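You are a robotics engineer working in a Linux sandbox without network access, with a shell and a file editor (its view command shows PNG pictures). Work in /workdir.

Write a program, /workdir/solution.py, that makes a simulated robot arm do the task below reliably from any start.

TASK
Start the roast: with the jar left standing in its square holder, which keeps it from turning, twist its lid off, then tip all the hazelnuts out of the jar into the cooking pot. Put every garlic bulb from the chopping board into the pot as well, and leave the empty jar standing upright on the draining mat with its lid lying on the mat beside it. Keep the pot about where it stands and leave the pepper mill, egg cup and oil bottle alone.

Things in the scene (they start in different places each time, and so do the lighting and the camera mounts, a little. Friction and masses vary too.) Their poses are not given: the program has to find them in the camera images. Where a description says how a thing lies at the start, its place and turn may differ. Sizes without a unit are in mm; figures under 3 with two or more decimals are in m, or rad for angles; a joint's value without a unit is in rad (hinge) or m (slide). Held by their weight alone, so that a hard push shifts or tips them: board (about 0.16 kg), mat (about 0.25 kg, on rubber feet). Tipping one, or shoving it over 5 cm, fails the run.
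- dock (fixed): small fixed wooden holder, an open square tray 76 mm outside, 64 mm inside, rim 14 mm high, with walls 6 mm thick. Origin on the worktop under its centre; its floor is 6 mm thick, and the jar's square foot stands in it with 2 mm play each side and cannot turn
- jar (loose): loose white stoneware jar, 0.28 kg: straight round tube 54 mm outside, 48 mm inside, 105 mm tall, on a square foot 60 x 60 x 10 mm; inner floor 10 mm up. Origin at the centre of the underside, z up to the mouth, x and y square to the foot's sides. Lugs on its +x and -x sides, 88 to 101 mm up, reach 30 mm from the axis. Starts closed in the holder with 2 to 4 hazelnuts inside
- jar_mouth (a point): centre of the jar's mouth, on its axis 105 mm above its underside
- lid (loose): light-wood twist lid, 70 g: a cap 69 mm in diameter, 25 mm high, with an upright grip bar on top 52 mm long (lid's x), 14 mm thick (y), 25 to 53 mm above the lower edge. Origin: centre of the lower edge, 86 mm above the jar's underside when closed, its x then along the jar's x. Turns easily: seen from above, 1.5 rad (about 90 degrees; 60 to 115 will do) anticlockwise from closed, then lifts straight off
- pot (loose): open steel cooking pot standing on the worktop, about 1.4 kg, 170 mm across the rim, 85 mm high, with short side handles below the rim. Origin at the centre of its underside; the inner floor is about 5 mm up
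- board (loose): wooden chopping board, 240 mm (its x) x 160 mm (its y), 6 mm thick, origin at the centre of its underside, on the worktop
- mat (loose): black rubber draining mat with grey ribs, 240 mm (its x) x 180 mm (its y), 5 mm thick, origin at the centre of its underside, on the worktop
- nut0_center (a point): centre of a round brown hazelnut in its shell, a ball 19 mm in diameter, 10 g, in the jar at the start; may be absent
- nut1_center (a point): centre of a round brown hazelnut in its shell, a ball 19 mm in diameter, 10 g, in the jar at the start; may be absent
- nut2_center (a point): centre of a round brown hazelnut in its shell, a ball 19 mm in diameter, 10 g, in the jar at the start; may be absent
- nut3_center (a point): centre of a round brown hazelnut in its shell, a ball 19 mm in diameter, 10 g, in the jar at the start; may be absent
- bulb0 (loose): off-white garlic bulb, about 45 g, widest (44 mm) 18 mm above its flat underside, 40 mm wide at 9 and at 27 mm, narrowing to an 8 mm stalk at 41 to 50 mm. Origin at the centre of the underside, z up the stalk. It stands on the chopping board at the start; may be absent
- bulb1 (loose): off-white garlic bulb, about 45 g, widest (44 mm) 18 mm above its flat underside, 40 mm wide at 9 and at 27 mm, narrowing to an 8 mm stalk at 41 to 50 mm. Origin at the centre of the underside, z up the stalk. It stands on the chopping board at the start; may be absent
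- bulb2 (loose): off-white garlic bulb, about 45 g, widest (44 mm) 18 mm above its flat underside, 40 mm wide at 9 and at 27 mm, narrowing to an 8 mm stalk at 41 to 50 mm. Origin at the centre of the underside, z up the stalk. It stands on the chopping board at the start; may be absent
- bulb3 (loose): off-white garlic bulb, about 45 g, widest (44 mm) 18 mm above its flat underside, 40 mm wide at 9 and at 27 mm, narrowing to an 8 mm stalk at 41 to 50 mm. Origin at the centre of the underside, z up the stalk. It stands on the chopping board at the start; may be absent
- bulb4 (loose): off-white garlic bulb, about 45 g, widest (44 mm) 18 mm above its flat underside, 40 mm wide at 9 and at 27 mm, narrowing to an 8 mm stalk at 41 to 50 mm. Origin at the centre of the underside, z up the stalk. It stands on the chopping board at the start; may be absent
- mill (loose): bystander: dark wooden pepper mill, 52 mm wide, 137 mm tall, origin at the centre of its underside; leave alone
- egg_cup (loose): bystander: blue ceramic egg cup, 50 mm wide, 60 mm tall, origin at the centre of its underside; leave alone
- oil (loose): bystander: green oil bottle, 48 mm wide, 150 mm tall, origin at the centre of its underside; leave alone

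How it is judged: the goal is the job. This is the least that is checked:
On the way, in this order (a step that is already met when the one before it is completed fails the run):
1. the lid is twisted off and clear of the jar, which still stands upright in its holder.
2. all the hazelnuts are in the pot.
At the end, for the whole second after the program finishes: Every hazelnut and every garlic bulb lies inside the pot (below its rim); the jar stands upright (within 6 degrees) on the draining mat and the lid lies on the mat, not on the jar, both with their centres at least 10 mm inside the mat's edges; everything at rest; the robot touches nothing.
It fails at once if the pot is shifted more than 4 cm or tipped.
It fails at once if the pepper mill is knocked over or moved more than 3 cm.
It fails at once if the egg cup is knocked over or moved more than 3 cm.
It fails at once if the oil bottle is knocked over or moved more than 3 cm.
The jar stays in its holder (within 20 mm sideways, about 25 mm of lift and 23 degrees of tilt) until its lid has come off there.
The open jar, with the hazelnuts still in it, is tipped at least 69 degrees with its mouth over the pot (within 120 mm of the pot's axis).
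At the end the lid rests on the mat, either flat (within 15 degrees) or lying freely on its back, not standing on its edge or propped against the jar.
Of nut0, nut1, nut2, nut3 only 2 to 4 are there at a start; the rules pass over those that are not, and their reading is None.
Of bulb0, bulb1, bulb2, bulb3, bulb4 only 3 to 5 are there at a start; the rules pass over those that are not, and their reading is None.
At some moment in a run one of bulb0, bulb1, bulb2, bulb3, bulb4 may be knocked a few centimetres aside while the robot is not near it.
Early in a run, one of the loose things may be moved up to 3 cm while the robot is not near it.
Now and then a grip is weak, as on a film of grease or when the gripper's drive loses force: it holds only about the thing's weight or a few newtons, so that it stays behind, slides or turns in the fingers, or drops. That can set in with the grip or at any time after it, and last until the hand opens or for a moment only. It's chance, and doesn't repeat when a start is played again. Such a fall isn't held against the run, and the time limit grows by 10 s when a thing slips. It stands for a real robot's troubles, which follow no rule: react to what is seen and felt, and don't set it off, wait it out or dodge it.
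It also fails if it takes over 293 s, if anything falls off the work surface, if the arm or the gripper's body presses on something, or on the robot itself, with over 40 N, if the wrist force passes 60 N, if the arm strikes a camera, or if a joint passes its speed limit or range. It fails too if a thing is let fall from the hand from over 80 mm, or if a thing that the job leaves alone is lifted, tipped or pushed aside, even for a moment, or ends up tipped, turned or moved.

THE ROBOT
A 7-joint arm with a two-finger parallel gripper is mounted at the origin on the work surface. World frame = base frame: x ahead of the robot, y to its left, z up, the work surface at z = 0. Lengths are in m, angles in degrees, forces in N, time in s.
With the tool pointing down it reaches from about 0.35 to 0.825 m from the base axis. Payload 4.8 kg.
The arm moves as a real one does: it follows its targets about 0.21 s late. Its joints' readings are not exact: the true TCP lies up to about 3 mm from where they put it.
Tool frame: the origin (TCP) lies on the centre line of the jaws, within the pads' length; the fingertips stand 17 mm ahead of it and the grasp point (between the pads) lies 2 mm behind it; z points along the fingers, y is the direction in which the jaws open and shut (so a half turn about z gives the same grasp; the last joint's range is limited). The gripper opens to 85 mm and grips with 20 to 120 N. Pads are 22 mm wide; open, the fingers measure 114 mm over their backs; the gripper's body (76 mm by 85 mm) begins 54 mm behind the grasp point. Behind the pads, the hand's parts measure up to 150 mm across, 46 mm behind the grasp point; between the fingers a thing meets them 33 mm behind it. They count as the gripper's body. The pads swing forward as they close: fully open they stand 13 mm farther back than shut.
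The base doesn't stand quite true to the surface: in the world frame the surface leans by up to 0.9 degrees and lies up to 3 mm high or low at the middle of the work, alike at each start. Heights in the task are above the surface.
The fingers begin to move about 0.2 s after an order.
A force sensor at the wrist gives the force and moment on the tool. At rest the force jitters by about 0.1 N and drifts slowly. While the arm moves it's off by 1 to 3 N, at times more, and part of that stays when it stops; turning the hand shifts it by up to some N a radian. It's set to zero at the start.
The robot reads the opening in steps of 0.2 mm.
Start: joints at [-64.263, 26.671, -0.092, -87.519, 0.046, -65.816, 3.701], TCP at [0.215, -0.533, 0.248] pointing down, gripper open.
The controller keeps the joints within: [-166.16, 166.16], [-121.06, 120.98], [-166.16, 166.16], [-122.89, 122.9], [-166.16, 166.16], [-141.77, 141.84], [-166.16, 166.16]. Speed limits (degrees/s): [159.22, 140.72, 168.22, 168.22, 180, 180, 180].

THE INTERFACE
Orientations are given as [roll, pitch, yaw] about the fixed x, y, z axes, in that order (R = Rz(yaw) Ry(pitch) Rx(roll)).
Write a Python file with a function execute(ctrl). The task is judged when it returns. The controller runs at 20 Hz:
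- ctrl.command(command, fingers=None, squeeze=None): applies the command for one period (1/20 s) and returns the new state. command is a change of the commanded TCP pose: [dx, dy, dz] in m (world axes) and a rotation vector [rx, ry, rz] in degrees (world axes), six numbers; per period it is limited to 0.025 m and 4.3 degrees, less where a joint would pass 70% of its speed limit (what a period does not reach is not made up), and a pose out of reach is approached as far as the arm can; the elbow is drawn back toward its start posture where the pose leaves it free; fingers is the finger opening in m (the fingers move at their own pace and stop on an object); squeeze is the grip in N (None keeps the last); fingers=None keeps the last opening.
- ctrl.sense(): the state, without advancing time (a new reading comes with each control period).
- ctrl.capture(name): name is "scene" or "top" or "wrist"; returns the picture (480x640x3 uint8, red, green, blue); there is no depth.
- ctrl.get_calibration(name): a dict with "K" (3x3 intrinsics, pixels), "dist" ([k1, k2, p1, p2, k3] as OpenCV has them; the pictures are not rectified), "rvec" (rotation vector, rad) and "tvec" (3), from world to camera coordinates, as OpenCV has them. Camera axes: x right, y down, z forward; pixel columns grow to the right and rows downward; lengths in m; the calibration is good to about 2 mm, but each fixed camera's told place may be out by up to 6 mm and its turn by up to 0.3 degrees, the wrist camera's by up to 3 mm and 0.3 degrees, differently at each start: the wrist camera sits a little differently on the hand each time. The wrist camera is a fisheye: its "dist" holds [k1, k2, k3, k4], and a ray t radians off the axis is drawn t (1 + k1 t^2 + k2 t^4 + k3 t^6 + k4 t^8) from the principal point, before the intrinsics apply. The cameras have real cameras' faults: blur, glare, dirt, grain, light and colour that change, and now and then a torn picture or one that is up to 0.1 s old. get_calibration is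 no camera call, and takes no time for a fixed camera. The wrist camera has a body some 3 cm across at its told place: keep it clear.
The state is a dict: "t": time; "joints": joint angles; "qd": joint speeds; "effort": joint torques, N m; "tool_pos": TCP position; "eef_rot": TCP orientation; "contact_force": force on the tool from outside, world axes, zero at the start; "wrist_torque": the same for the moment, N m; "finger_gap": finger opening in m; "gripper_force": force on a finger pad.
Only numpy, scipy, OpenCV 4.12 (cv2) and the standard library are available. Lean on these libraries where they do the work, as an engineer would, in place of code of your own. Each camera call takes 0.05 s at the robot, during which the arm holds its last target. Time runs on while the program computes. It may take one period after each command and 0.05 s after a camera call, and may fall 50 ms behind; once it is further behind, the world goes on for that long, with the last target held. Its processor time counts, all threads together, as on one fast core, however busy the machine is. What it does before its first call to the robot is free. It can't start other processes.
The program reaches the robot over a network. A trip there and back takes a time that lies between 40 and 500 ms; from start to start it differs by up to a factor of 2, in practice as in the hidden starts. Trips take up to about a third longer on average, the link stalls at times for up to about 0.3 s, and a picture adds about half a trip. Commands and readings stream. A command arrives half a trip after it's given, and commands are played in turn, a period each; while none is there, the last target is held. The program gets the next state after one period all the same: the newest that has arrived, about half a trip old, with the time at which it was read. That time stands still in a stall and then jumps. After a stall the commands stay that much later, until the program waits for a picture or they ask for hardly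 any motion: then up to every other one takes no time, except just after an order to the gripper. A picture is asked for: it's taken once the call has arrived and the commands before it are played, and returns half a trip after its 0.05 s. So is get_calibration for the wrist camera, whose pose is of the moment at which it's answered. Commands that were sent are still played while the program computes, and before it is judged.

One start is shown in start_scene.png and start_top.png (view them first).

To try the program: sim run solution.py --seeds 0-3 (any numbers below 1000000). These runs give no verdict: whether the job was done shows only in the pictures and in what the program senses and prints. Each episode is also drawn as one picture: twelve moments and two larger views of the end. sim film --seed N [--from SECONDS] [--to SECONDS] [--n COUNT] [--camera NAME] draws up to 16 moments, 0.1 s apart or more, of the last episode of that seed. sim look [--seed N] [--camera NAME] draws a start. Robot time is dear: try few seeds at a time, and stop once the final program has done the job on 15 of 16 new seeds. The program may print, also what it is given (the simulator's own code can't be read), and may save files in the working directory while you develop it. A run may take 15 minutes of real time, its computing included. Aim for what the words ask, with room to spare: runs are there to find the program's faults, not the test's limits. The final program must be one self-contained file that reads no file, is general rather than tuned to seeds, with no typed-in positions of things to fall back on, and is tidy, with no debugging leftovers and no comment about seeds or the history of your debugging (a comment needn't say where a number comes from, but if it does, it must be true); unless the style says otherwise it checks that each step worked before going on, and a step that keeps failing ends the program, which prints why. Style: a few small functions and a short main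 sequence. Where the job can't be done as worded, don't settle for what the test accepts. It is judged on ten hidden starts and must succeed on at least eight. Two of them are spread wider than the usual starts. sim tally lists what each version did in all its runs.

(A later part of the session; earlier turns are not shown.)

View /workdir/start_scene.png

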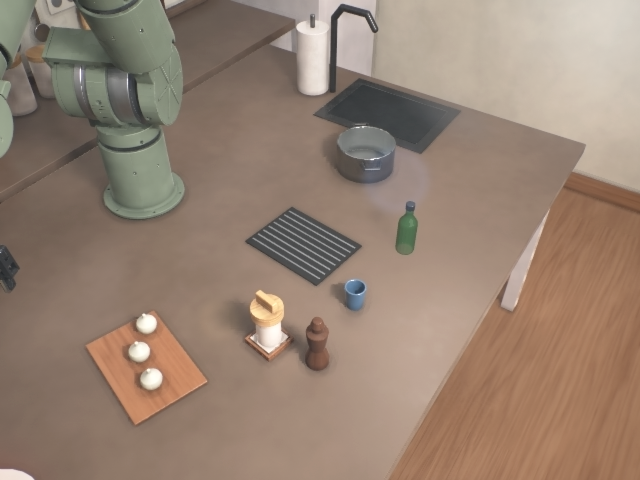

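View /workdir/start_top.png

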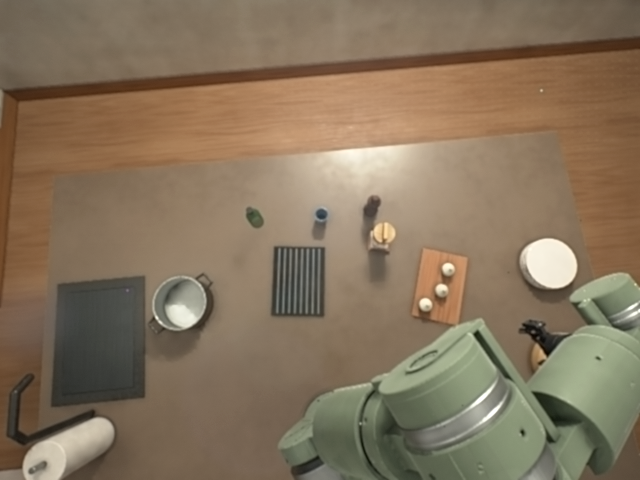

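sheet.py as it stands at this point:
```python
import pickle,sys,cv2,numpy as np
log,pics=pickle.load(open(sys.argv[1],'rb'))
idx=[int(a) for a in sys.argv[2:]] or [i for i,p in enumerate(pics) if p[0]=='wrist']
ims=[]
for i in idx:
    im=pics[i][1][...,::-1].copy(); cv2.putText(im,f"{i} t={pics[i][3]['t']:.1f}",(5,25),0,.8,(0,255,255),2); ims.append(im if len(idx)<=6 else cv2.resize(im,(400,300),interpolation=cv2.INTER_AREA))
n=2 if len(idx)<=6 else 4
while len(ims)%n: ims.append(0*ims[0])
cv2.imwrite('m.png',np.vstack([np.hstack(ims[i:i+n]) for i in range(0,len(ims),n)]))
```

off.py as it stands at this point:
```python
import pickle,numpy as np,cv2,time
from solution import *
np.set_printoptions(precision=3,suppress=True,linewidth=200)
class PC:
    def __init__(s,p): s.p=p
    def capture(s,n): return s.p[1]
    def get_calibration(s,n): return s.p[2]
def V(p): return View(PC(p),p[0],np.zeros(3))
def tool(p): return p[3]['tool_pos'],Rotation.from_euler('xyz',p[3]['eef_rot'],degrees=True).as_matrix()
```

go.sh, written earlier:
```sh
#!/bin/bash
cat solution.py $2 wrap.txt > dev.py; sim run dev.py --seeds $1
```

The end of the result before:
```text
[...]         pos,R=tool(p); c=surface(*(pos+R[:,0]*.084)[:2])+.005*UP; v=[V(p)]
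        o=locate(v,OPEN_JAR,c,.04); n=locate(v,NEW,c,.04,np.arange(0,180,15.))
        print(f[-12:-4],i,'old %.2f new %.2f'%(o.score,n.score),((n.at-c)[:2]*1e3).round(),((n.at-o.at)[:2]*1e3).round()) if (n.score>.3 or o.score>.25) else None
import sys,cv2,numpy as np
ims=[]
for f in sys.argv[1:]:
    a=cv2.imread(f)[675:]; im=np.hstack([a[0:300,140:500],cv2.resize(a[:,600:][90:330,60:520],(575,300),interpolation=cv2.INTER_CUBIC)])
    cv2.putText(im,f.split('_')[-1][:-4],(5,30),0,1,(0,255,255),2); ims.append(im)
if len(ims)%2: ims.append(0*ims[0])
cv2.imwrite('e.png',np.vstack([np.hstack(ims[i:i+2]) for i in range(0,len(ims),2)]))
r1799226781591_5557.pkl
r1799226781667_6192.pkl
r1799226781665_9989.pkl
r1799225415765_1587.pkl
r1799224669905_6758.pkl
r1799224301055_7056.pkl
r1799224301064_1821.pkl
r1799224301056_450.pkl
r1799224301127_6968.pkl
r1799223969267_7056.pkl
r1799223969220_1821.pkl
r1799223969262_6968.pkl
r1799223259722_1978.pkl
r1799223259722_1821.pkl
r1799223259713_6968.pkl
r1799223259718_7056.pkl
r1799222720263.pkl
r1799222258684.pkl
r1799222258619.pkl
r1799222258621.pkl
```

```bash
cd /workdir && cat sk.txt && ./go.sh 400,404 sk.txt
```

```text
def add_garlic(k): pass
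seed 400: ran (151.63 s, 7.92 s of it while the program computed)
  peaks (forces smoothed over 0.04 s; joint_speed as a share of its limit): {'wrist_N': 44.67, 'joint_speed': 0.53}
  printed:
    REC /workdir/d/r1799228370671_8406.pkl
    Bulbs on the board: 3
    The lid lies on the mat.
    The jar is not yet empty and on the mat: taking it again.
    The jar is not yet empty and on the mat: taking it again.
    The jar is not yet empty and on the mat: taking it again.
    The empty jar stands on the mat. Hazelnuts made out in the pot: 2
seed 404: ran (51.03 s, 7.25 s of it while the program computed)
  peaks (forces smoothed over 0.04 s; joint_speed as a share of its limit): {'wrist_N': 1.18, 'joint_speed': 0.34}
  printed:
    REC /workdir/d/r1799228370671_8998.pkl
    Bulbs on the board: 5
    Stopped: the lid is not to be found
seed 400 drawn, picture: /workdir/pics/film_73_400.png
seed 404 drawn, picture: /workdir/pics/film_73_404.png
2 run
```

```bash
cd /workdir && python3 sheet.py d/r1799228370671_8406.pkl && cp m.png m0.png; python3 sheet.py d/r1799228370671_8998.pkl 0 1 2 3 4 5; cat tr.py
```

View /workdir/m0.png

View /workdir/m.png

```text
import pickle,sys,numpy as np
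np.set_printoptions(suppress=True,linewidth=200)
log,pics=pickle.load(open(sys.argv[1],'rb'))
if len(sys.argv)>2:
    a,b,n=float(sys.argv[2]),float(sys.argv[3]),int(sys.argv[4])
    for s in [s for s in log if a<=s['t']<=b][::n]: print(round(s['t'],2),(s['tool_pos']*1e3).round(1),s['eef_rot'].round(1),'F',s['contact_force'].round(1),'M',s['wrist_torque'].round(2),round(s['finger_gap']*1e3,1),round(s['gripper_force'],1),s.get('fingers'))
else:
    J=np.array([s['joints'] for s in log]); print(J.min(0).round(),J.max(0).round())
    lim=np.array([159,141,168,168,180,180,180]); last=-9
    for s in log:
        v=np.abs(s['qd']/lim); F=np.linalg.norm(s['contact_force'])
        if (v.max()>.6 or F>8) and s['t']>last+1: last=s['t']; print(round(last,1),v.argmax(),v.max().round(2),s['contact_force'].round(1),s['tool_pos'].round(3))
```

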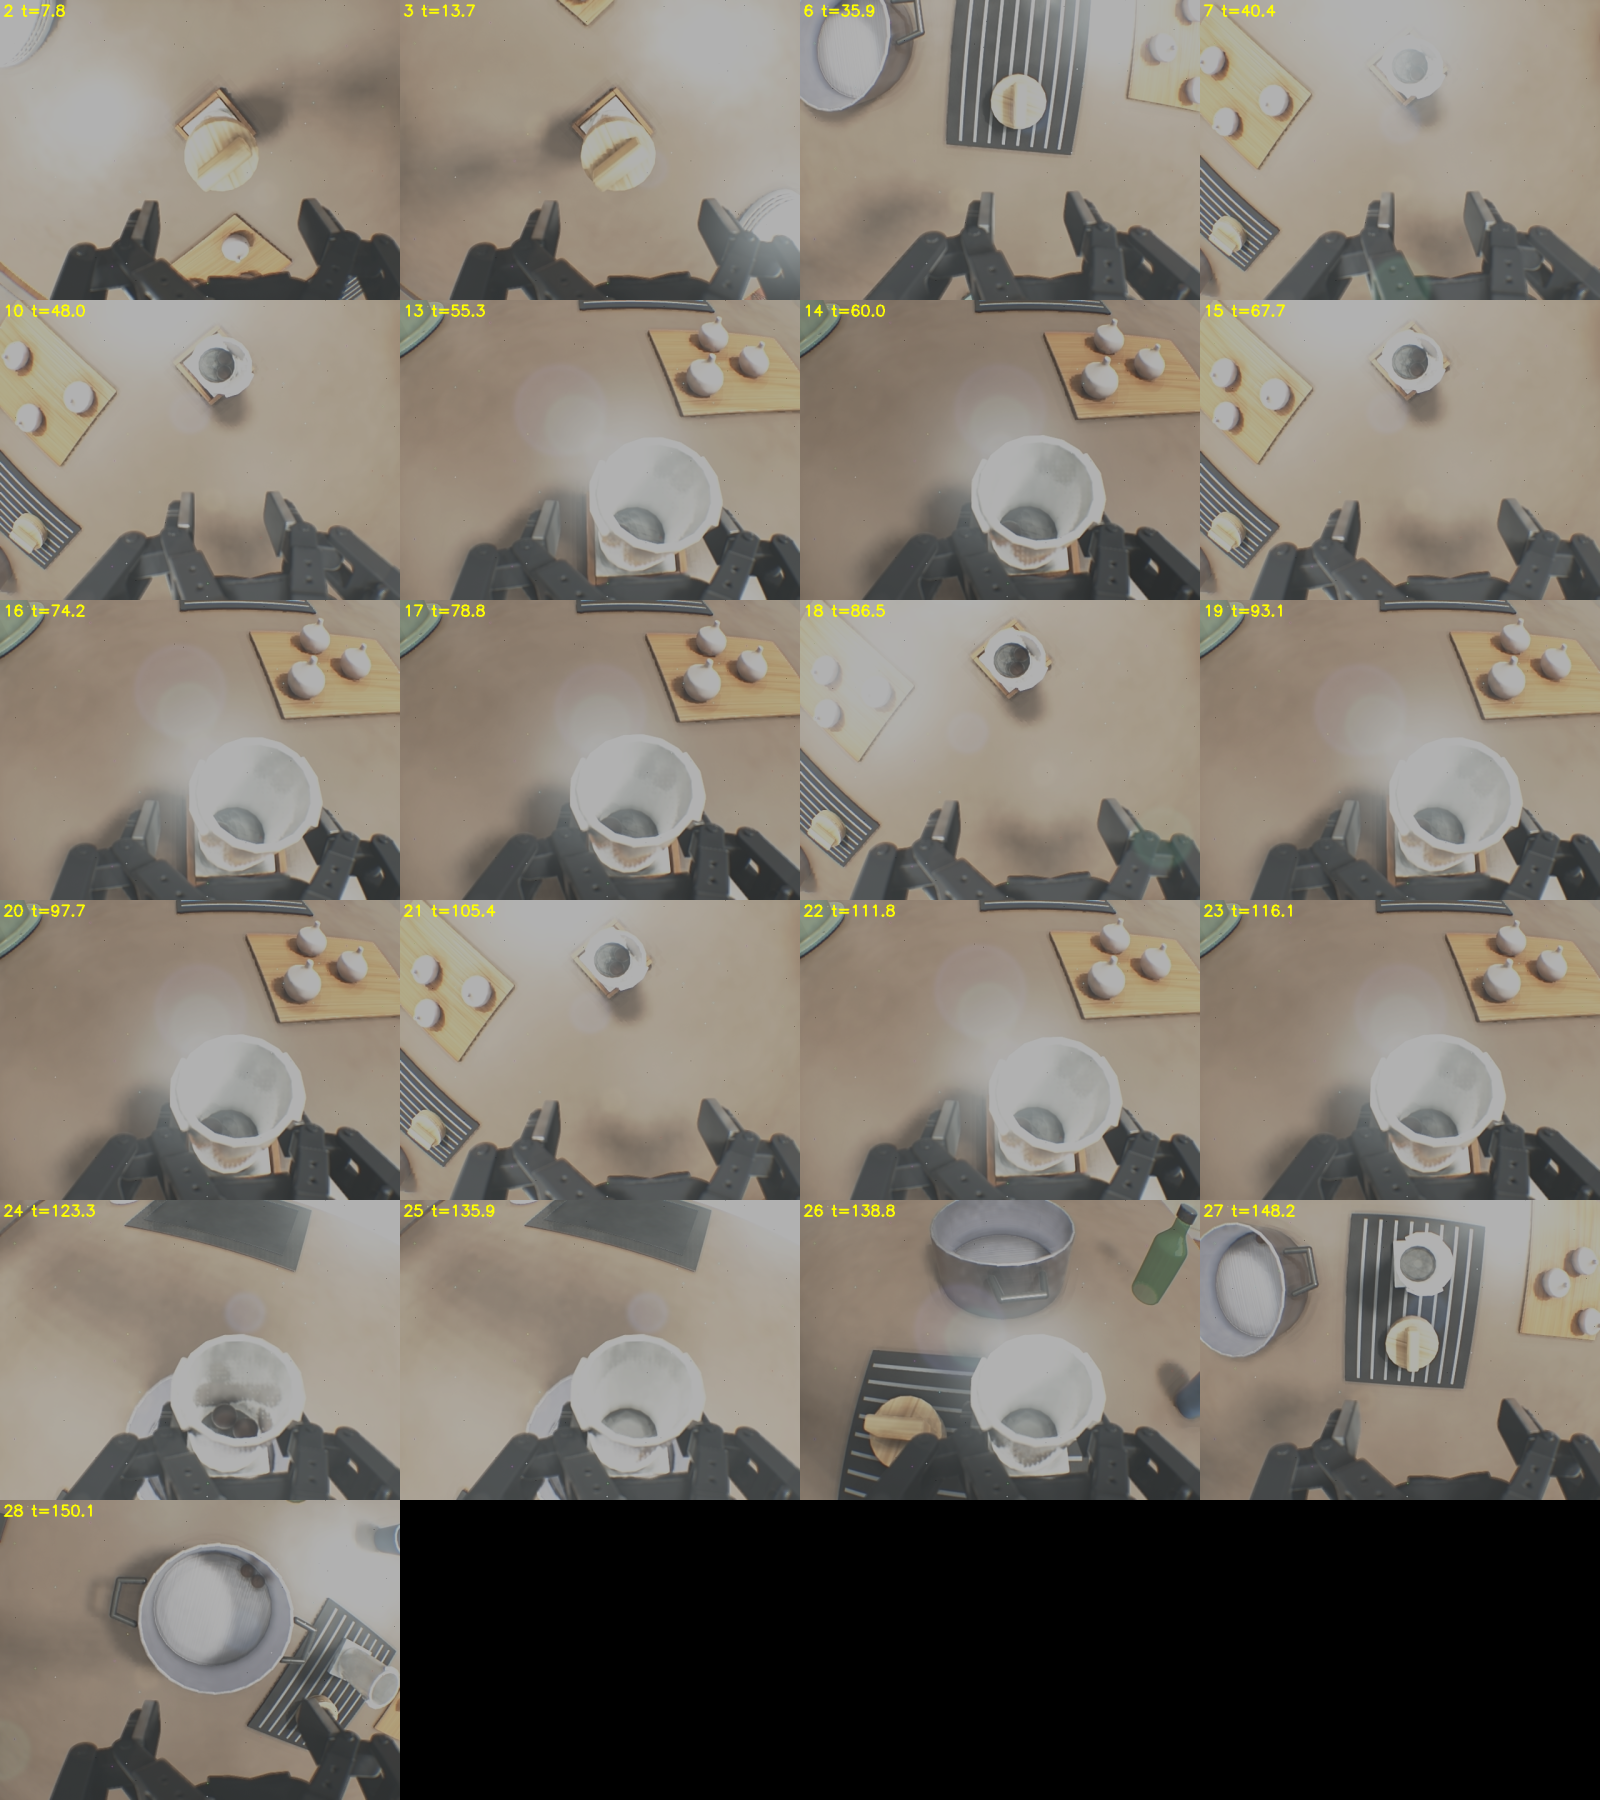

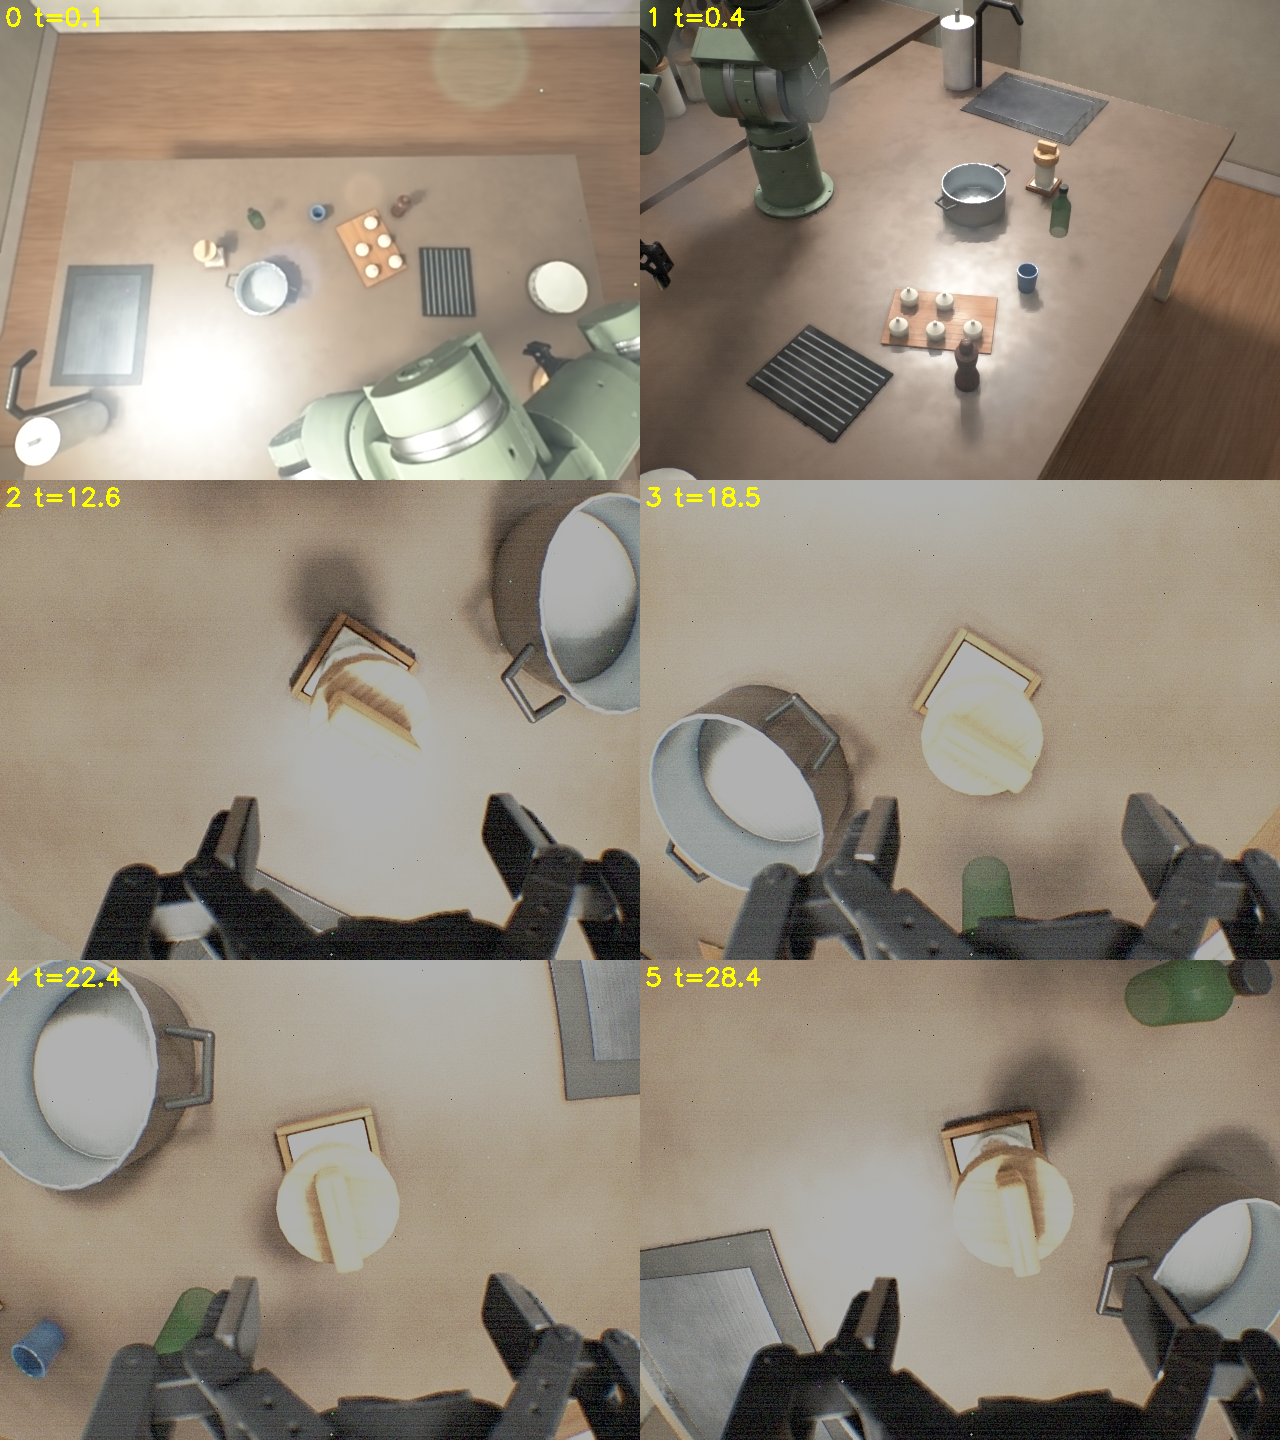

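```bash
cd /workdir && python3 tr.py d/r1799228370671_8406.pkl; cat > t7.py <<'E'
from off import *
class C:
    def __init__(s,pics,log): s.pics=pics; s.i=-1; s.log=log
    def capture(s,n): s.i+=1; return s.pics[s.i][1]
    def get_calibration(s,n): return s.pics[s.i][2]
    def sense(s): return s.log[0]
for f,idx in (('d/r1799228370671_8406.pkl',(2,3)),('d/r1799228370671_8998.pkl',(2,3,4,5))):
    log,pics=pickle.load(open(f,'rb'))
    k=Kitchen(C(pics,log)); survey(k); d=k.at('dock'); print(d,k.things['jar'].score)
    for i in idx:
        v=[V(pics[i])]; m=locate(v,LID,surface(*d[:2])+LID_SEAT,.024)
        print(i,(m.at-d)*1e3,m.score,[agreement(v,[p],m.at,np.eye(3),np.zeros((1,3)),.0005) for p in LID])
        m=locate(v,DOCK,surface(*d[:2]),.024,np.arange(0,90,4.)); print('   dock',(m.at-d)*1e3,m.yaw,m.score)
    if 8406==int(f[-8:-4]):
        for i in (7,10,15,18,21):
            v=[V(pics[i])]; m=locate(v,OPEN_JAR,d+.006*UP,.04,np.arange(0,180,15.)); print(i,(m.at-d)*1e3,m.yaw,m.score)
        for i in (13,14,16,17): print(tool(pics[i])[0]*1e3-d*1e3, pics[i][3]['eef_rot'])
E
python3 t7.py; python3 tr.py d/r1799228370671_8406.pkl 12 26 6;  python3 tr.py d/r1799228370671_8406.pkl 53 62 4
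```

```text
[ -76.   14.  -23. -115.   -9. -107. -138.] [ 27.  64.  41. -57.  46. -32.  92.]
18.5 2 0.0 [-0.2  5.8  6.6] [ 0.377 -0.427  0.13 ]
22.7 2 0.03 [3.2 5.2 7.5] [ 0.375 -0.429  0.131]
56.4 6 0.01 [17.2 -8.7 18.7] [ 0.374 -0.421  0.063]
57.5 4 0.0 [ 26.1 -16.   29.8] [ 0.378 -0.42   0.065]
58.5 2 0.0 [21.2 -8.  10.7] [ 0.378 -0.42   0.066]
59.6 4 0.0 [22.5 -9.8 13.5] [ 0.378 -0.42   0.066]
75.2 6 0.01 [17.  -7.4 16.3] [ 0.374 -0.418  0.064]
76.2 1 0.01 [ 25.  -20.2  24.7] [ 0.378 -0.416  0.065]
77.3 4 0.0 [19.1 -5.9  2.5] [ 0.378 -0.417  0.066]
78.3 5 0.0 [20.5 -9.8  8.5] [ 0.378 -0.417  0.066]
94.1 6 0.01 [17.  -8.3 16.9] [ 0.374 -0.417  0.064]
95.2 1 0.0 [ 25.2 -20.1  24.7] [ 0.378 -0.416  0.065]
96.2 5 0.0 [19.6 -6.7  3.8] [ 0.378 -0.416  0.066]
97.3 0 0.0 [ 20.3 -10.5   9.4] [ 0.378 -0.416  0.067]
112.5 6 0.01 [17.  -5.3 15.5] [ 0.374 -0.418  0.064]
113.5 1 0.01 [ 24.7 -20.6  24.4] [ 0.378 -0.416  0.065]
114.6 4 0.0 [19.5 -7.1  3.9] [ 0.378 -0.417  0.066]
115.6 4 0.0 [ 21.3 -11.    9.8] [ 0.378 -0.417  0.066]
116.7 5 0.0 [21.1 -8.4  3.3] [ 0.378 -0.417  0.066]
Bulbs on the board: 3
[ 0.383 -0.421 -0.005] 0.6557655
2 [ -8.    -10.5    85.988] 0.31355107 [array([0.176], dtype=float32), array([0.451], dtype=float32)]
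   dock [-1.     3.    -0.012] 83.55555555555556 0.4651246
3 [-3.5   -1.5   85.988] 0.36175364 [array([0.212], dtype=float32), array([0.511], dtype=float32)]
   dock [-0.5    0.    -0.012] 83.1111111111111 0.48667634
7 [-4.5 -0.5  6. ] -6.666666666666666 0.30573466
10 [-4.5 -0.5  6. ] 173.33333333333334 0.5646236
15 [-4.   2.5  6. ] -5.0 0.57480127
18 [-4.  3.  6.] -6.666666666666666 0.64470106
21 [-4.  3.  6.] -5.0 0.5491408
[-9.22  -0.1   68.902] [-179.972  -50.005   81.67 ]
[-4.299  0.968 71.171] [179.289 -50.16   81.974]
[-8.656  3.196 68.793] [-179.983  -50.007   81.944]
[-4.578  4.461 71.509] [179.422 -50.021  82.201]
Bulbs on the board: 5
[ 0.573  0.402 -0.001] 0.5346887
2 [  8.   -21.    85.98] 0.32662857 [array([0.222], dtype=float32), array([0.43], dtype=float32)]
   dock [ -4.   -13.5   -0.02] 3.1111111111111116 0.45737433
3 [-11.     6.    85.98] 0.3002986 [array([0.148], dtype=float32), array([0.453], dtype=float32)]
   dock [-1.    0.   -0.02] 3.555555555555556 0.38523978
4 [-1.5  -9.   85.98] 0.32905084 [array([0.152], dtype=float32), array([0.507], dtype=float32)]
   dock [-3.   -6.5  -0.02] 2.6666666666666665 0.40988296
5 [15.   -0.5  85.98] 0.28713524 [array([0.177], dtype=float32), array([0.401], dtype=float32)]
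   dock [ -1.   -14.    -0.02] 4.888888888888889 0.39968088
12.01 [ 382.4 -421.2  210. ] [-180.     0.    42.3] F [-0.5  2.1 -0.3] M [ 0.02  0.01 -0.02] 85.4 0.0 None
12.31 [ 383.  -421.7  210.9] [179.9   0.   42.3] F [-0.7  2.5 -0. ] M [ 0.01  0.   -0.02] 85.4 0.0 None
12.61 [ 383.1 -421.8  210.6] [179.9  -0.   42.3] F [-0.9  1.9 -0. ] M [ 0.02  0.   -0.02] 85.4 0.0 None
12.91 [ 383.2 -421.9  210.7] [179.9  -0.   42.3] F [-0.7  2.   0.1] M [ 0.   -0.01 -0.01] 85.4 0.0 None
13.21 [ 382.8 -421.5  210.7] [180.    0.   42.3] F [-0.7  2.  -0. ] M [ 0.01  0.   -0.01] 85.4 0.0 None
13.51 [ 382.7 -421.4  210.7] [180.    0.   42.3] F [-0.8  2.3 -0.2] M [ 0.02  0.   -0.02] 85.4 0.0 None
14.14 [ 382.6 -421.4  210.8] [180.   -0.   42.2] F [-0.8  2.  -0. ] M [ 0.02  0.   -0.02] 85.4 0.0 None
14.44 [ 380.3 -420.5  207.1] [-179.7    0.1   37.3] F [-0.3  2.8  1. ] M [ 0.03  0.01 -0.01] 47.8 0.0 None
14.74 [ 378.4 -422.1  191.9] [-179.6    0.2   21.4] F [-0.2  3.3 -1.1] M [ 0.01  0.   -0.02] 45.0 0.0 None
15.04 [ 376.3 -424.   174.6] [-179.6    0.3    3.2] F [ 0.5  2.8 -0.2] M [-0.    0.   -0.02] 45.0 0.0 None
15.34 [ 375.1 -425.1  164.3] [-179.7    0.5   -6.8] F [0.5 1.8 0.1] M [ 0.01  0.01 -0.01] 45.0 0.0 None
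15.64 [ 376.8 -426.9  164. ] [-179.9    0.1   -8.3] F [ 0.4  1.1 -0.1] M [ 0.01  0.   -0.02] 45.0 0.0 None
15.94 [ 379.6 -426.7  164.1] [-179.8   -0.2   -8.4] F [0.2 1.8 0.3] M [ 0.02 -0.01 -0.02] 45.0 0.0 None
16.24 [ 378.3 -428.4  165.8] [179.9  -0.2  -8.4] F [ 0.1  1.6 -0.4] M [ 0.01  0.   -0.02] 45.0 0.0 None
16.54 [ 377.1 -427.5  164.6] [-180.    -0.    -8.3] F [ 0.3  1.5 -0.3] M [ 0.01  0.   -0.02] 45.0 0.0 None
16.84 [ 377.6 -428.1  162.9] [179.9  -0.2  -8.3] F [-0.1  1.2 -0.5] M [ 0.01  0.   -0.01] 45.0 0.0 None
17.14 [ 377.4 -427.8  145. ] [179.9  -0.2  -8.3] F [ 0.1  1.8 -0.1] M [ 0.01  0.   -0.02] 45.0 0.0 None
17.44 [ 376.2 -426.7  129.2] [-179.9    0.2   -8.3] F [ 0.2  1.6 -0. ] M [ 0.01 -0.   -0.02] 45.0 0.0 None
17.74 [ 376.6 -427.1  128.5] [-179.9    0.1   -8.3] F [ 0.   1.2 -0.2] M [ 0.01  0.   -0.02] 45.0 0.0 0.027753
18.04 [ 376.5 -427.   128.3] [-179.9    0.1   -8.3] F [-0.3  2.8  4.6] M [ 0.26  0.01 -0.02] 25.5 2.4 0.016999999999999998
18.34 [ 376.8 -427.2  129.6] [-180.     0.    -8.3] F [ 0.3  2.  -0.1] M [ 0.18 -0.01 -0.  ] 16.2 0.4 0.010999999999999992
18.64 [ 377.  -426.9  129.6] [-179.9   -0.    -8.3] F [-0.4  4.9  4.4] M [0.91 0.12 0.01] 13.8 19.3 None
18.94 [ 377.  -427.2  129.6] [-180.     0.    -6.5] F [0.2 6.  6.5] M [ 1.13 -0.08 -0.09] 13.8 20.6 None
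19.24 [ 377.1 -427.4  129.7] [180.   -0.   -0.2] F [0.6 3.6 1.4] M [ 0.5  -0.17 -0.05] 13.8 19.3 None
19.54 [ 377.  -427.6  129.7] [180.   -0.    7.1] F [ 0.3  2.9 -0.6] M [ 0.19 -0.15 -0.04] 13.8 19.4 None
19.84 [ 377.  -427.6  129.8] [180.   -0.   14.6] F [ 1.   3.  -0.6] M [ 0.19 -0.13 -0.03] 13.8 19.4 None
20.14 [ 376.9 -427.6  129.9] [180.    0.   22.1] F [ 0.3  3.1 -0.2] M [ 0.19 -0.09 -0.04] 13.8 19.6 None
20.44 [ 377.  -427.5  130. ] [180.   -0.   29.5] F [0.1 3.3 0.2] M [ 0.35 -0.24 -0.06] 13.8 19.7 None
20.74 [ 377.4 -427.5  130.2] [179.9  -0.   37. ] F [1.2 3.5 1.4] M [ 0.46 -0.45 -0.06] 13.8 20.0 None
21.04 [ 377.5 -427.6  130.3] [179.9  -0.   44.5] F [1.3 4.  1.8] M [ 0.43 -0.54 -0.06] 13.8 19.6 None
21.34 [ 377.3 -427.6  130.3] [179.9   0.   52. ] F [1.2 2.8 0.7] M [ 0.3  -0.35 -0.03] 13.8 19.4 None
21.64 [ 377.5 -427.6  130.5] [179.9   0.   59.4] F [0.9 4.  2. ] M [ 0.41 -0.57 -0.07] 13.8 19.7 None
21.94 [ 377.5 -427.6  130.6] [179.9   0.   66.9] F [-1.   3.6 -0.8] M [ 0.2  -0.17 -0.02] 13.8 19.4 None
22.24 [ 377.  -427.5  130.4] [180.    0.   74.4] F [-1.4  3.4 -0.9] M [ 0.2  -0.15 -0.02] 13.8 19.5 None
22.54 [ 377.  -427.6  130.6] [180.   0.  80.] F [-0.9  3.  -1. ] M [ 0.18 -0.16 -0.01] 13.8 19.5 None
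22.84 [ 374.  -427.7  131. ] [-179.9    0.2   81.3] F [3.7 4.4 7.8] M [ 0.59 -1.36 -0.1 ] 13.8 20.9 None
23.14 [ 373.7 -427.3  132. ] [-179.9    0.2   81.4] F [-0.8  2.8 -0.5] M [ 0.16 -0.13 -0.01] 13.6 19.5 None
23.44 [ 376.9 -427.7  130.1] [180.    0.1  81.4] F [-1.2  3.2 -0. ] M [ 0.23 -0.2  -0.01] 13.6 19.6 None
23.74 [ 377.  -427.7  130.7] [180.    0.1  81.3] F [-1.   2.5 -1. ] M [ 0.15 -0.12 -0.01] 13.6 19.5 None
24.04 [ 377.  -427.4  130.6] [180.    0.   81.3] F [-0.8  2.9 -0.2] M [ 0.21 -0.21 -0.02] 13.6 19.6 None
24.34 [ 376.9 -427.4  130.6] [180.    0.   81.3] F [-0.7  3.  -0.8] M [ 0.19 -0.18 -0.  ] 13.6 19.6 None
24.64 [ 376.9 -427.4  130.6] [-180.     0.    81.3] F [-0.5  3.  -0.7] M [ 0.18 -0.17 -0.01] 13.6 19.6 None
24.94 [ 376.9 -427.4  130.6] [-180.     0.    81.3] F [-0.9  2.7 -0.8] M [ 0.16 -0.15 -0.01] 13.6 19.5 None
25.24 [ 376.7 -427.2  131.9] [-179.9   -0.    81.3] F [-0.8  2.9 -0.9] M [ 0.14 -0.14 -0.01] 13.6 19.5 None
25.54 [ 376.4 -426.9  133.7] [-179.8   -0.1   81.3] F [-1.   2.6 -1.1] M [ 0.09 -0.14 -0.01] 13.6 19.5 None
25.84 [ 376.6 -427.1  135.6] [-179.9   -0.1   81.3] F [-0.7  2.8 -1.2] M [ 0.13 -0.14 -0.01] 13.6 19.5 None
53.04 [ 370.2 -435.5   96.8] [-179.7  -50.6   81.2] F [-2.6  2.6  0.2] M [-0.55  0.11  0.01] 85.0 0.0 None
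53.24 [ 371.2 -435.7   95.7] [-179.9  -50.2   81.6] F [-2.   2.   1.5] M [-0.49  0.09  0.01] 85.0 0.0 None
53.44 [ 370.8 -436.9   97.3] [-179.9  -49.9   81.7] F [-1.7  1.5  1. ] M [-0.49  0.09  0.01] 85.0 0.0 None
53.64 [ 370.1 -436.8   96.9] [-179.8  -49.8   81.6] F [-2.1  1.6  1.2] M [-0.49  0.09  0.01] 85.0 0.0 None
53.84 [ 369.9 -437.    96.3] [-179.8  -49.7   81.7] F [-1.8  1.8  1. ] M [-0.5   0.1   0.01] 85.0 0.0 None
54.04 [ 372.4 -436.7   92.5] [179.7 -49.5  81.9] F [-1.4  2.3  1.5] M [-0.48  0.09  0.  ] 85.0 0.0 None
54.24 [ 372.5 -428.7   79. ] [180.  -49.9  81.7] F [-2.   1.9  1. ] M [-0.49  0.09  0.01] 85.0 0.0 None
54.44 [ 372.8 -422.8   67.5] [-179.9  -50.1   81.6] F [-1.6  1.4  0.5] M [-0.5   0.09  0.01] 85.0 0.0 None
54.64 [ 373.3 -421.5   64.4] [-180.   -50.    81.7] F [-2.1  1.7  1.5] M [-0.5   0.09  0.01] 85.0 0.0 None
54.84 [ 373.4 -421.5   64. ] [180.  -50.   81.7] F [-2.   1.7  1.1] M [-0.5   0.09  0.01] 85.0 0.0 None
55.04 [ 373.3 -421.3   63.9] [-180.   -50.    81.7] F [-1.7  1.8  1.3] M [-0.49  0.09  0.01] 85.0 0.0 None
56.08 [ 373.2 -421.    63.8] [-180.   -50.    81.7] F [-1.8  1.7  1.3] M [-0.49  0.09  0.  ] 85.0 0.0 0.073501
56.28 [ 373.  -420.9   63.4] [-179.9  -50.1   81.6] F [-2.   2.   0.8] M [-0.49  0.1   0.01] 82.6 0.0 0.06
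56.48 [ 375.1 -420.1   64. ] [179.6 -50.2  81.9] F [16.3 -9.5 19.2] M [ 0.34 -2.99 -2.9 ] 61.6 9.9 0.055999999999999994
56.68 [ 376.8 -420.3   64.6] [179.4 -50.2  82.1] F [ 23.6 -13.7  27. ] M [ 0.94 -4.28 -4.06] 57.5 14.1 0.05199999999999999
56.88 [ 377.7 -420.4   64.9] [179.2 -50.2  82.2] F [ 26.  -15.6  29.8] M [ 1.1  -4.66 -4.43] 55.4 15.4 None
57.08 [ 378.  -420.4   65. ] [179.2 -50.2  82.3] F [ 26.8 -15.5  30.5] M [ 1.21 -4.81 -4.56] 54.9 15.9 None
57.28 [ 378.  -420.3   65. ] [179.2 -50.2  82.2] F [ 26.3 -15.6  30. ] M [ 1.1  -4.68 -4.45] 54.9 15.5 None
57.48 [ 378.2 -420.1   65.2] [179.2 -50.2  82.2] F [ 26.1 -16.   29.8] M [ 1.07 -4.68 -4.47] 54.3 15.5 None
57.68 [ 378.3 -420.4   66. ] [179.1 -50.2  82.1] F [19.4 -6.   9.9] M [-0.44 -3.44 -3.22] 52.8 19.6 None
57.88 [ 378.1 -420.5   66.1] [179.2 -50.1  82.1] F [19.7 -3.8  8.1] M [-0.46 -3.5  -3.17] 52.8 21.2 None
58.08 [ 378.1 -420.5   66.1] [179.2 -50.1  82.1] F [21.6 -5.6 11.7] M [-0.18 -3.85 -3.49] 52.8 21.6 None
58.28 [ 378.1 -420.4   66.1] [179.2 -50.1  82.1] F [20.7 -7.   9.7] M [-0.57 -3.73 -3.37] 52.8 21.7 None
58.48 [ 378.1 -420.4   66.2] [179.2 -50.1  82. ] F [21.4 -7.7 10.7] M [-0.58 -3.82 -3.45] 52.8 21.9 None
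58.68 [ 378.2 -420.3   66.2] [179.3 -50.1  82. ] F [21.7 -8.1 11. ] M [-0.54 -3.88 -3.51] 52.8 22.0 None
58.88 [ 378.1 -420.2   66.1] [179.3 -50.1  82. ] F [21.8 -8.6 11.9] M [-0.55 -3.92 -3.56] 52.8 22.1 None
59.08 [ 378.2 -420.2   66.2] [179.3 -50.1  82. ] F [22.1 -9.  12.1] M [-0.53 -3.98 -3.6 ] 52.8 22.2 None
59.28 [ 378.2 -420.1   66.1] [179.3 -50.2  82. ] F [22.3 -9.6 12.5] M [-0.51 -4.   -3.64] 52.8 22.2 None
59.48 [ 378.2 -420.1   66.2] [179.3 -50.2  82. ] F [22.5 -9.8 13.2] M [-0.49 -4.04 -3.67] 52.8 22.2 None
59.68 [ 378.2 -420.1   66.1] [179.3 -50.2  82. ] F [22.5 -9.6 13.8] M [-0.42 -4.04 -3.7 ] 52.8 22.2 None
59.88 [ 378.2 -420.    66.1] [179.3 -50.2  82. ] F [ 22.6 -10.1  14.1] M [-0.4  -4.07 -3.72] 52.8 22.2 None
60.4 [ 378.2 -420.    66.1] [179.3 -50.2  82. ] F [ 22.9 -10.4  14.5] M [-0.4  -4.1  -3.74] 52.8 22.3 0.085
60.6 [ 375.7 -419.3   66.8] [179.7 -50.3  81.7] F [-1.4  1.8  1.2] M [-0.51  0.09  0.01] 69.4 0.0 0.085
60.8 [ 375.  -419.6   68.6] [179.8 -50.3  81.7] F [-2.1  1.8  0.8] M [-0.49  0.1   0.01] 85.0 0.0 None
61.0 [ 374.5 -420.9   71.1] [179.8 -50.   81.9] F [-1.5  1.5  0.8] M [-0.49  0.1   0.01] 85.0 0.0 None
61.2 [ 372.9 -420.5   73.5] [-179.8  -50.2   81.6] F [-2.5  2.   0.5] M [-0.49  0.09  0.01] 85.0 0.0 None
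61.4 [ 372.1 -425.9   82.5] [-179.6  -50.    81.5] F [-2.   1.9  1.2] M [-0.5   0.09  0.01] 85.0 0.0 None
61.6 [ 371.1 -432.4   98.6] [-179.7  -50.    81.5] F [-1.4  0.1  0.6] M [-0.52  0.09  0.01] 85.0 0.0 None
61.8 [ 369.5 -435.9  131.7] [-179.5  -50.    81.4] F [-1.9  2.6  0.1] M [-0.52  0.09  0.01] 85.0 0.0 None
62.0 [ 371.4 -438.5  176.8] [179.8 -49.5  81.9] F [-2.4  1.5  1. ] M [-0.45  0.08  0.01] 85.0 0.0 None
```

```bash
cd /workdir && cat > t8.py <<'E'
from off import *
import glob,sys
class C:
    def __init__(s,pics,log): s.pics=pics; s.i=-1; s.log=log
    def capture(s,n): s.i+=1; return s.pics[s.i][1]
    def get_calibration(s,n): return s.pics[s.i][2]
    def sense(s): return s.log[0]
out=[]
for f in sorted(glob.glob('d/r*.pkl')):
    log,pics=pickle.load(open(f,'rb'))
    if len(pics)<4 or [p[0] for p in pics[:4]]!=['top','scene','wrist','wrist']: continue
    a,b=tool(pics[2]),tool(pics[3])
    if np.linalg.norm(a[0]-b[0])>.003 or abs(a[0][2]-.21)>.005: continue
    out.append((f,pics[2:4]))
    if '8998' in f: out.append((f,pics[4:6]))
pickle.dump(out,open('lids.pk','wb')); print(len(out))
ims=[]
for f,ps in out:
  if '8998' in f or '8406' in f:
    for p in ps:
        v=V(p); d=surface(*tool(p)[0][:2]); m=locate([v],LID,d+LID_SEAT,.024); s=locate([v],DOCK,d,.024,np.arange(0,90,4.))
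        im=cv2.resize(p[1][...,::-1],None,fx=2,fy=2)
        for pts,c in ((CAP+m.at,(0,0,255)),(CAP+s.at+LID_SEAT,(255,0,0)),(DOCK[0][0]@turn(s.yaw).T+s.at,(0,160,0))):
            for q in v.outline(pts)[0]: cv2.circle(im,(int(2*q[0]+.5),int(2*q[1]+.5)),2,c,-1)
        ims.append(im[230:680,450:900])
cv2.imwrite('m.png',np.vstack([np.hstack(ims[:3]),np.hstack(ims[3:6])]))
E
python3 t8.py
```

View /workdir/m.png

```text
28
```

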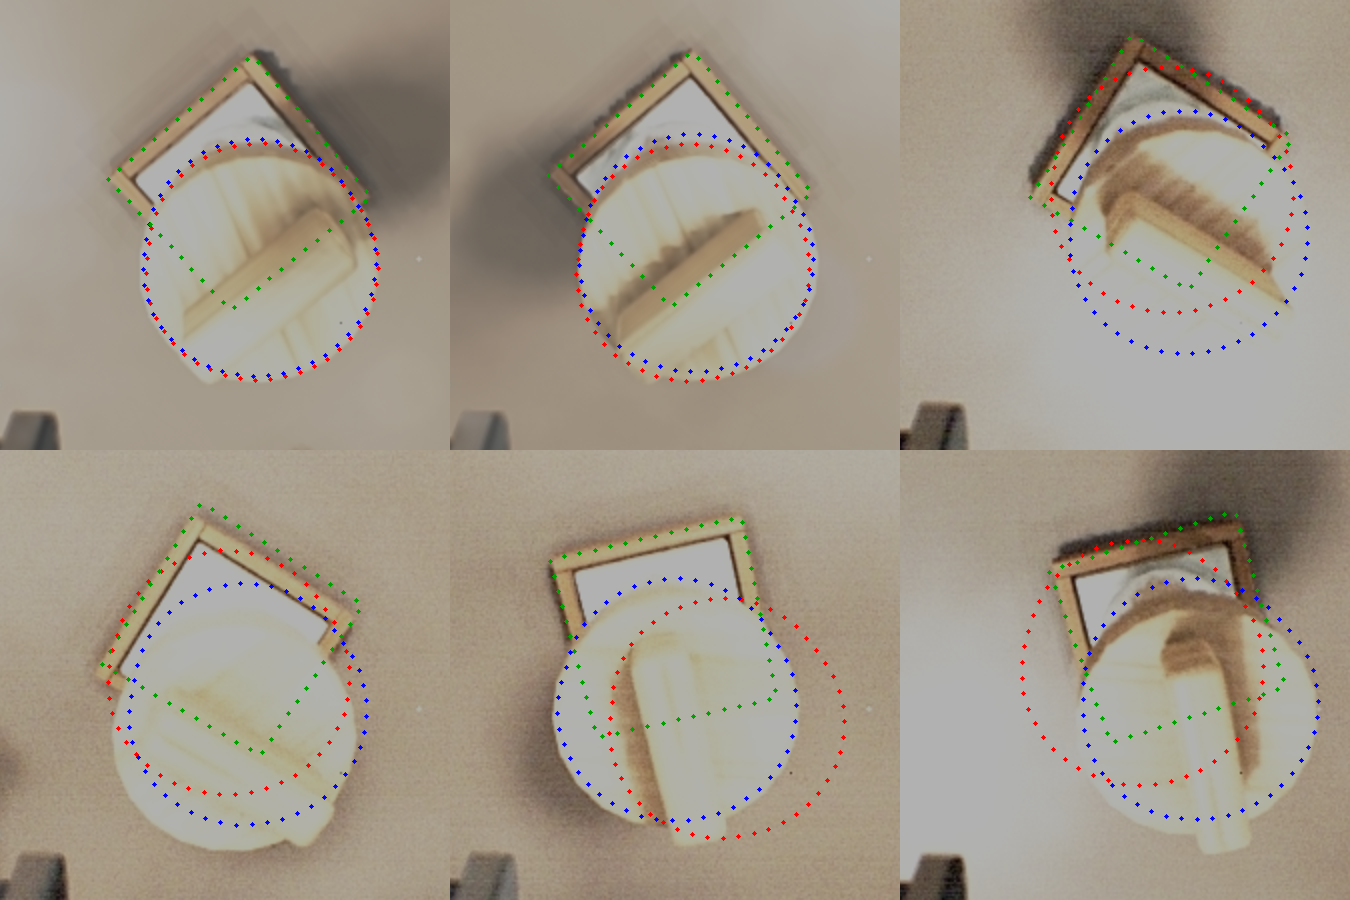

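```bash
cd /workdir && cat > t9.py <<'E'
from off import *
D=pickle.load(open('lids.pk','rb'))
PALE=(.3,-.7,.6)
def up(sh): return [(p+LID_SEAT,c) for p,c in sh]
LID2=[(CAP,PALE),(CAP,ANY)]
J=up(LID2+BAR[:1])+DOCK
def fine(views,shape,at,span):
    m=best_match(views,shape,at,[0.],grid(span,.001),.001); return best_match(views,shape,m.at,[0.],grid(.001,.0005),.0005)
for f,ps in D:
    vs=[V(p) for p in ps]; d=surface(*tool(ps[0])[0][:2]); t=time.time()
    js=[locate([v],J,d,.024,np.arange(0,180,6.)) for v in vs]; t=time.time()-t
    old=[locate([v],LID,d+LID_SEAT,.024) for v in vs]
    fs=[fine([v],LID2,j.at+LID_SEAT,.004) for v,j in zip(vs,js)]
    ex=[best_match([v],LID2,d+LID_SEAT,[0.],grid(.024,.001),.001) for v in vs]
    mid=lambda m:(((m[0].at+m[1].at)/2-d)[:2]*1e3).round(1); off=lambda m:(((m[1].at-m[0].at)/2)[:2]*1e3).round(1); sc=lambda m:'%.2f %.2f'%(m[0].score,m[1].score)
    print(f[-9:-4],'J',mid(js),off(js),sc(js),'%.0f %.0f'%(js[0].yaw,js[1].yaw),'| fine',mid(fs)-mid(js),off(fs),sc(fs),'| ex',mid(ex)-mid(fs),'| old',mid(old)-mid(fs),sc(old),'%.2f'%t)
E
python3 t9.py
```

```text
11959 J [ 5.  -3.5] [0.  0.5] 0.51 0.36 169 169 | fine [ 0.2 -0.8] [-0.2 -1.3] 0.66 0.45 | ex [0.3 0.8] | old [0.  0.3] 0.69 0.50 0.26
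11988 J [-1.5 -4.8] [ 2.5 -3.3] 0.47 0.48 9 7 | fine [0. 0.] [ 3.  -3.8] 0.60 0.58 | ex [-0.5  0.3] | old [0.  0.3] 0.62 0.58 0.27
12001 J [-1.5 -5.3] [ 3.  -2.8] 0.41 0.46 154 151 | fine [0.2 0. ] [ 3.3 -3.3] 0.51 0.61 | ex [-0.2  0.3] | old [ 0.3 -0.2] 0.51 0.58 0.27
12096 J [1.  3.2] [ 0.5 -3.8] 0.53 0.46 21 23 | fine [0.2 0.6] [ 0.2 -4.8] 0.59 0.63 | ex [-0.2 -0.3] | old [0.3 0. ] 0.61 0.65 0.22
58619 J [ 0.5 -1.8] [-1.  -3.3] 0.49 0.43 159 159 | fine [0.  0.3] [-1. -4.] 0.66 0.57 | ex [0.5 0. ] | old [0. 0.] 0.64 0.57 0.21
58621 J [3.  3.3] [-0.5 -2.3] 0.45 0.48 -2 -3 | fine [0.  0.5] [-0.5 -2.8] 0.56 0.64 | ex [ 0.5 -0.3] | old [ 0.3 -0.8] 0.56 0.59 0.22
58622 J [-4.  -0.8] [ 0.5 -0.3] 0.43 0.48 14 15 | fine [-0.2 -0.2] [ 2.3 -1. ] 0.54 0.59 | ex [-0.3  0. ] | old [0.2 0. ] 0.60 0.61 0.20
58684 J [ -2.7 -14.5] [2.3 1.5] 0.47 0.41 -1 1 | fine [0.2 0. ] [3.5 1. ] 0.54 0.50 | ex [0. 0.] | old [-0.5  0. ] 0.44 0.51 0.21
20263 J [-4. -1.] [0.5 0. ] 0.43 0.48 14 15 | fine [-0.3  0. ] [ 2.3 -1. ] 0.54 0.58 | ex [-0.2  0. ] | old [0.3 0. ] 0.60 0.62 0.26
_6968 J [-3.3 -2.8] [-0.3  0.8] 0.50 0.36 169 167 | fine [ 0.3 -0.5] [-0.5 -0.8] 0.67 0.46 | ex [0.5 0.8] | old [0.  0.3] 0.70 0.51 0.28
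_7056 J [-1.2 -2. ] [ 0.7 -3.5] 0.54 0.47 20 19 | fine [0. 0.] [ 0.2 -4.5] 0.60 0.61 | ex [-0.3  0. ] | old [0. 0.] 0.58 0.63 0.27
_1821 J [-1.3 -5.5] [ 2.3 -3. ] 0.47 0.48 7 6 | fine [-0.5  0.5] [ 3.3 -4. ] 0.60 0.58 | ex [-0.2  0. ] | old [0. 0.] 0.62 0.58 0.26
_1978 J [ -3.  -14.2] [2.5 1.3] 0.49 0.40 -2 -1 | fine [ 0.2 -0.3] [3.3 1. ] 0.58 0.48 | ex [-0.2  0. ] | old [-0.2  0. ] 0.52 0.47 0.27
_1821 J [-1.3 -5.5] [ 2.3 -3. ] 0.48 0.47 7 6 | fine [-0.5  0.5] [ 3.2 -4. ] 0.60 0.57 | ex [-0.2  0. ] | old [0. 0.] 0.62 0.56 0.21
_6968 J [-3.3 -2.5] [-0.3  1. ] 0.50 0.36 169 167 | fine [ 0.3 -0.5] [-0.5 -1. ] 0.66 0.46 | ex [0.  0.5] | old [0.  0.2] 0.70 0.51 0.26
_7056 J [-0.7 -2. ] [ 0.3 -4. ] 0.52 0.46 21 20 | fine [-0.3  0.5] [-0.5 -5. ] 0.59 0.61 | ex [ 0.  -0.5] | old [0.3 0. ] 0.58 0.64 0.24
_7056 J [-1.2 -2. ] [ 0.7 -3.5] 0.54 0.46 20 20 | fine [0. 0.] [ 0.2 -4.5] 0.62 0.61 | ex [0.2 0. ] | old [0.  0.3] 0.62 0.63 0.23
6_450 J [-4.2 -0.7] [ 0.8 -0.3] 0.43 0.48 15 14 | fine [ 0.  -0.3] [ 2.3 -1. ] 0.54 0.58 | ex [0.2 0. ] | old [0.2 0. ] 0.60 0.62 0.21
_1821 J [-1.2 -5.8] [ 2.3 -3.3] 0.47 0.47 7 6 | fine [-0.3  0.5] [ 3.  -3.8] 0.60 0.58 | ex [-0.5  0.3] | old [-0.2  0.3] 0.61 0.58 0.23
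_6968 J [-3.2 -2.3] [-0.3  0.8] 0.49 0.36 169 167 | fine [ 0.2 -0.5] [-0.5 -0.8] 0.65 0.46 | ex [0.  0.3] | old [0. 0.] 0.69 0.51 0.21
_6758 J [3. 4.] [-0.5 -2.5] 0.45 0.48 177 -3 | fine [0.  0.3] [-0.5 -2.8] 0.56 0.64 | ex [ 0.5 -0.3] | old [ 0.2 -0.8] 0.56 0.60 0.21
_1587 J [-2.2 -7.3] [ 0.8 -0.8] 0.49 0.47 164 165 | fine [0. 0.] [ 1.8 -2.3] 0.60 0.57 | ex [-0.3  0.3] | old [-0.3  0.3] 0.64 0.61 0.23
_5557 J [-1.5  5.8] [-2.  -1.3] 0.50 0.47 26 28 | fine [ 0.  -0.3] [-3.  -2.5] 0.54 0.55 | ex [-0.5 -0.5] | old [0.  0.3] 0.62 0.60 0.19
_9989 J [-4.  -2.8] [ 1.5 -5.2] 0.48 0.42 5 3 | fine [ 0.  -0.2] [ 1.5 -5.5] 0.65 0.52 | ex [-0.5  0.5] | old [0.  0.2] 0.65 0.53 0.19
_6192 J [-3.2 -4.8] [-1.8  0.8] 0.48 0.50 7 6 | fine [ 0.4 -0.2] [-0.8 -0.5] 0.55 0.61 | ex [-0.2  0.5] | old [-0.2  0. ] 0.53 0.54 0.26
_8406 J [-1.   1.5] [-0.5 -2.5] 0.41 0.40 173 174 | fine [ 0.5 -0.3] [-1.5 -3.3] 0.41 0.43 | ex [0.  0.3] | old [-1.5  0.8] 0.33 0.36 0.30
_8998 J [-2.2 -9.7] [2.2 3.3] 0.33 0.37 3 4 | fine [ 2.  -1.6] [0.2 1.8] 0.26 0.36 | ex [ 1.2 -2.2] | old [-1.8  4. ] 0.33 0.30 0.32
_8998 J [ -4.  -10.8] [-1.5 -3.8] 0.41 0.36 3 7 | fine [ 0.2 -0.2] [-2.2 -3.5] 0.41 0.35 | ex [-0.2  0. ] | old [13.6 14.8] 0.26 0.29 0.28
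```

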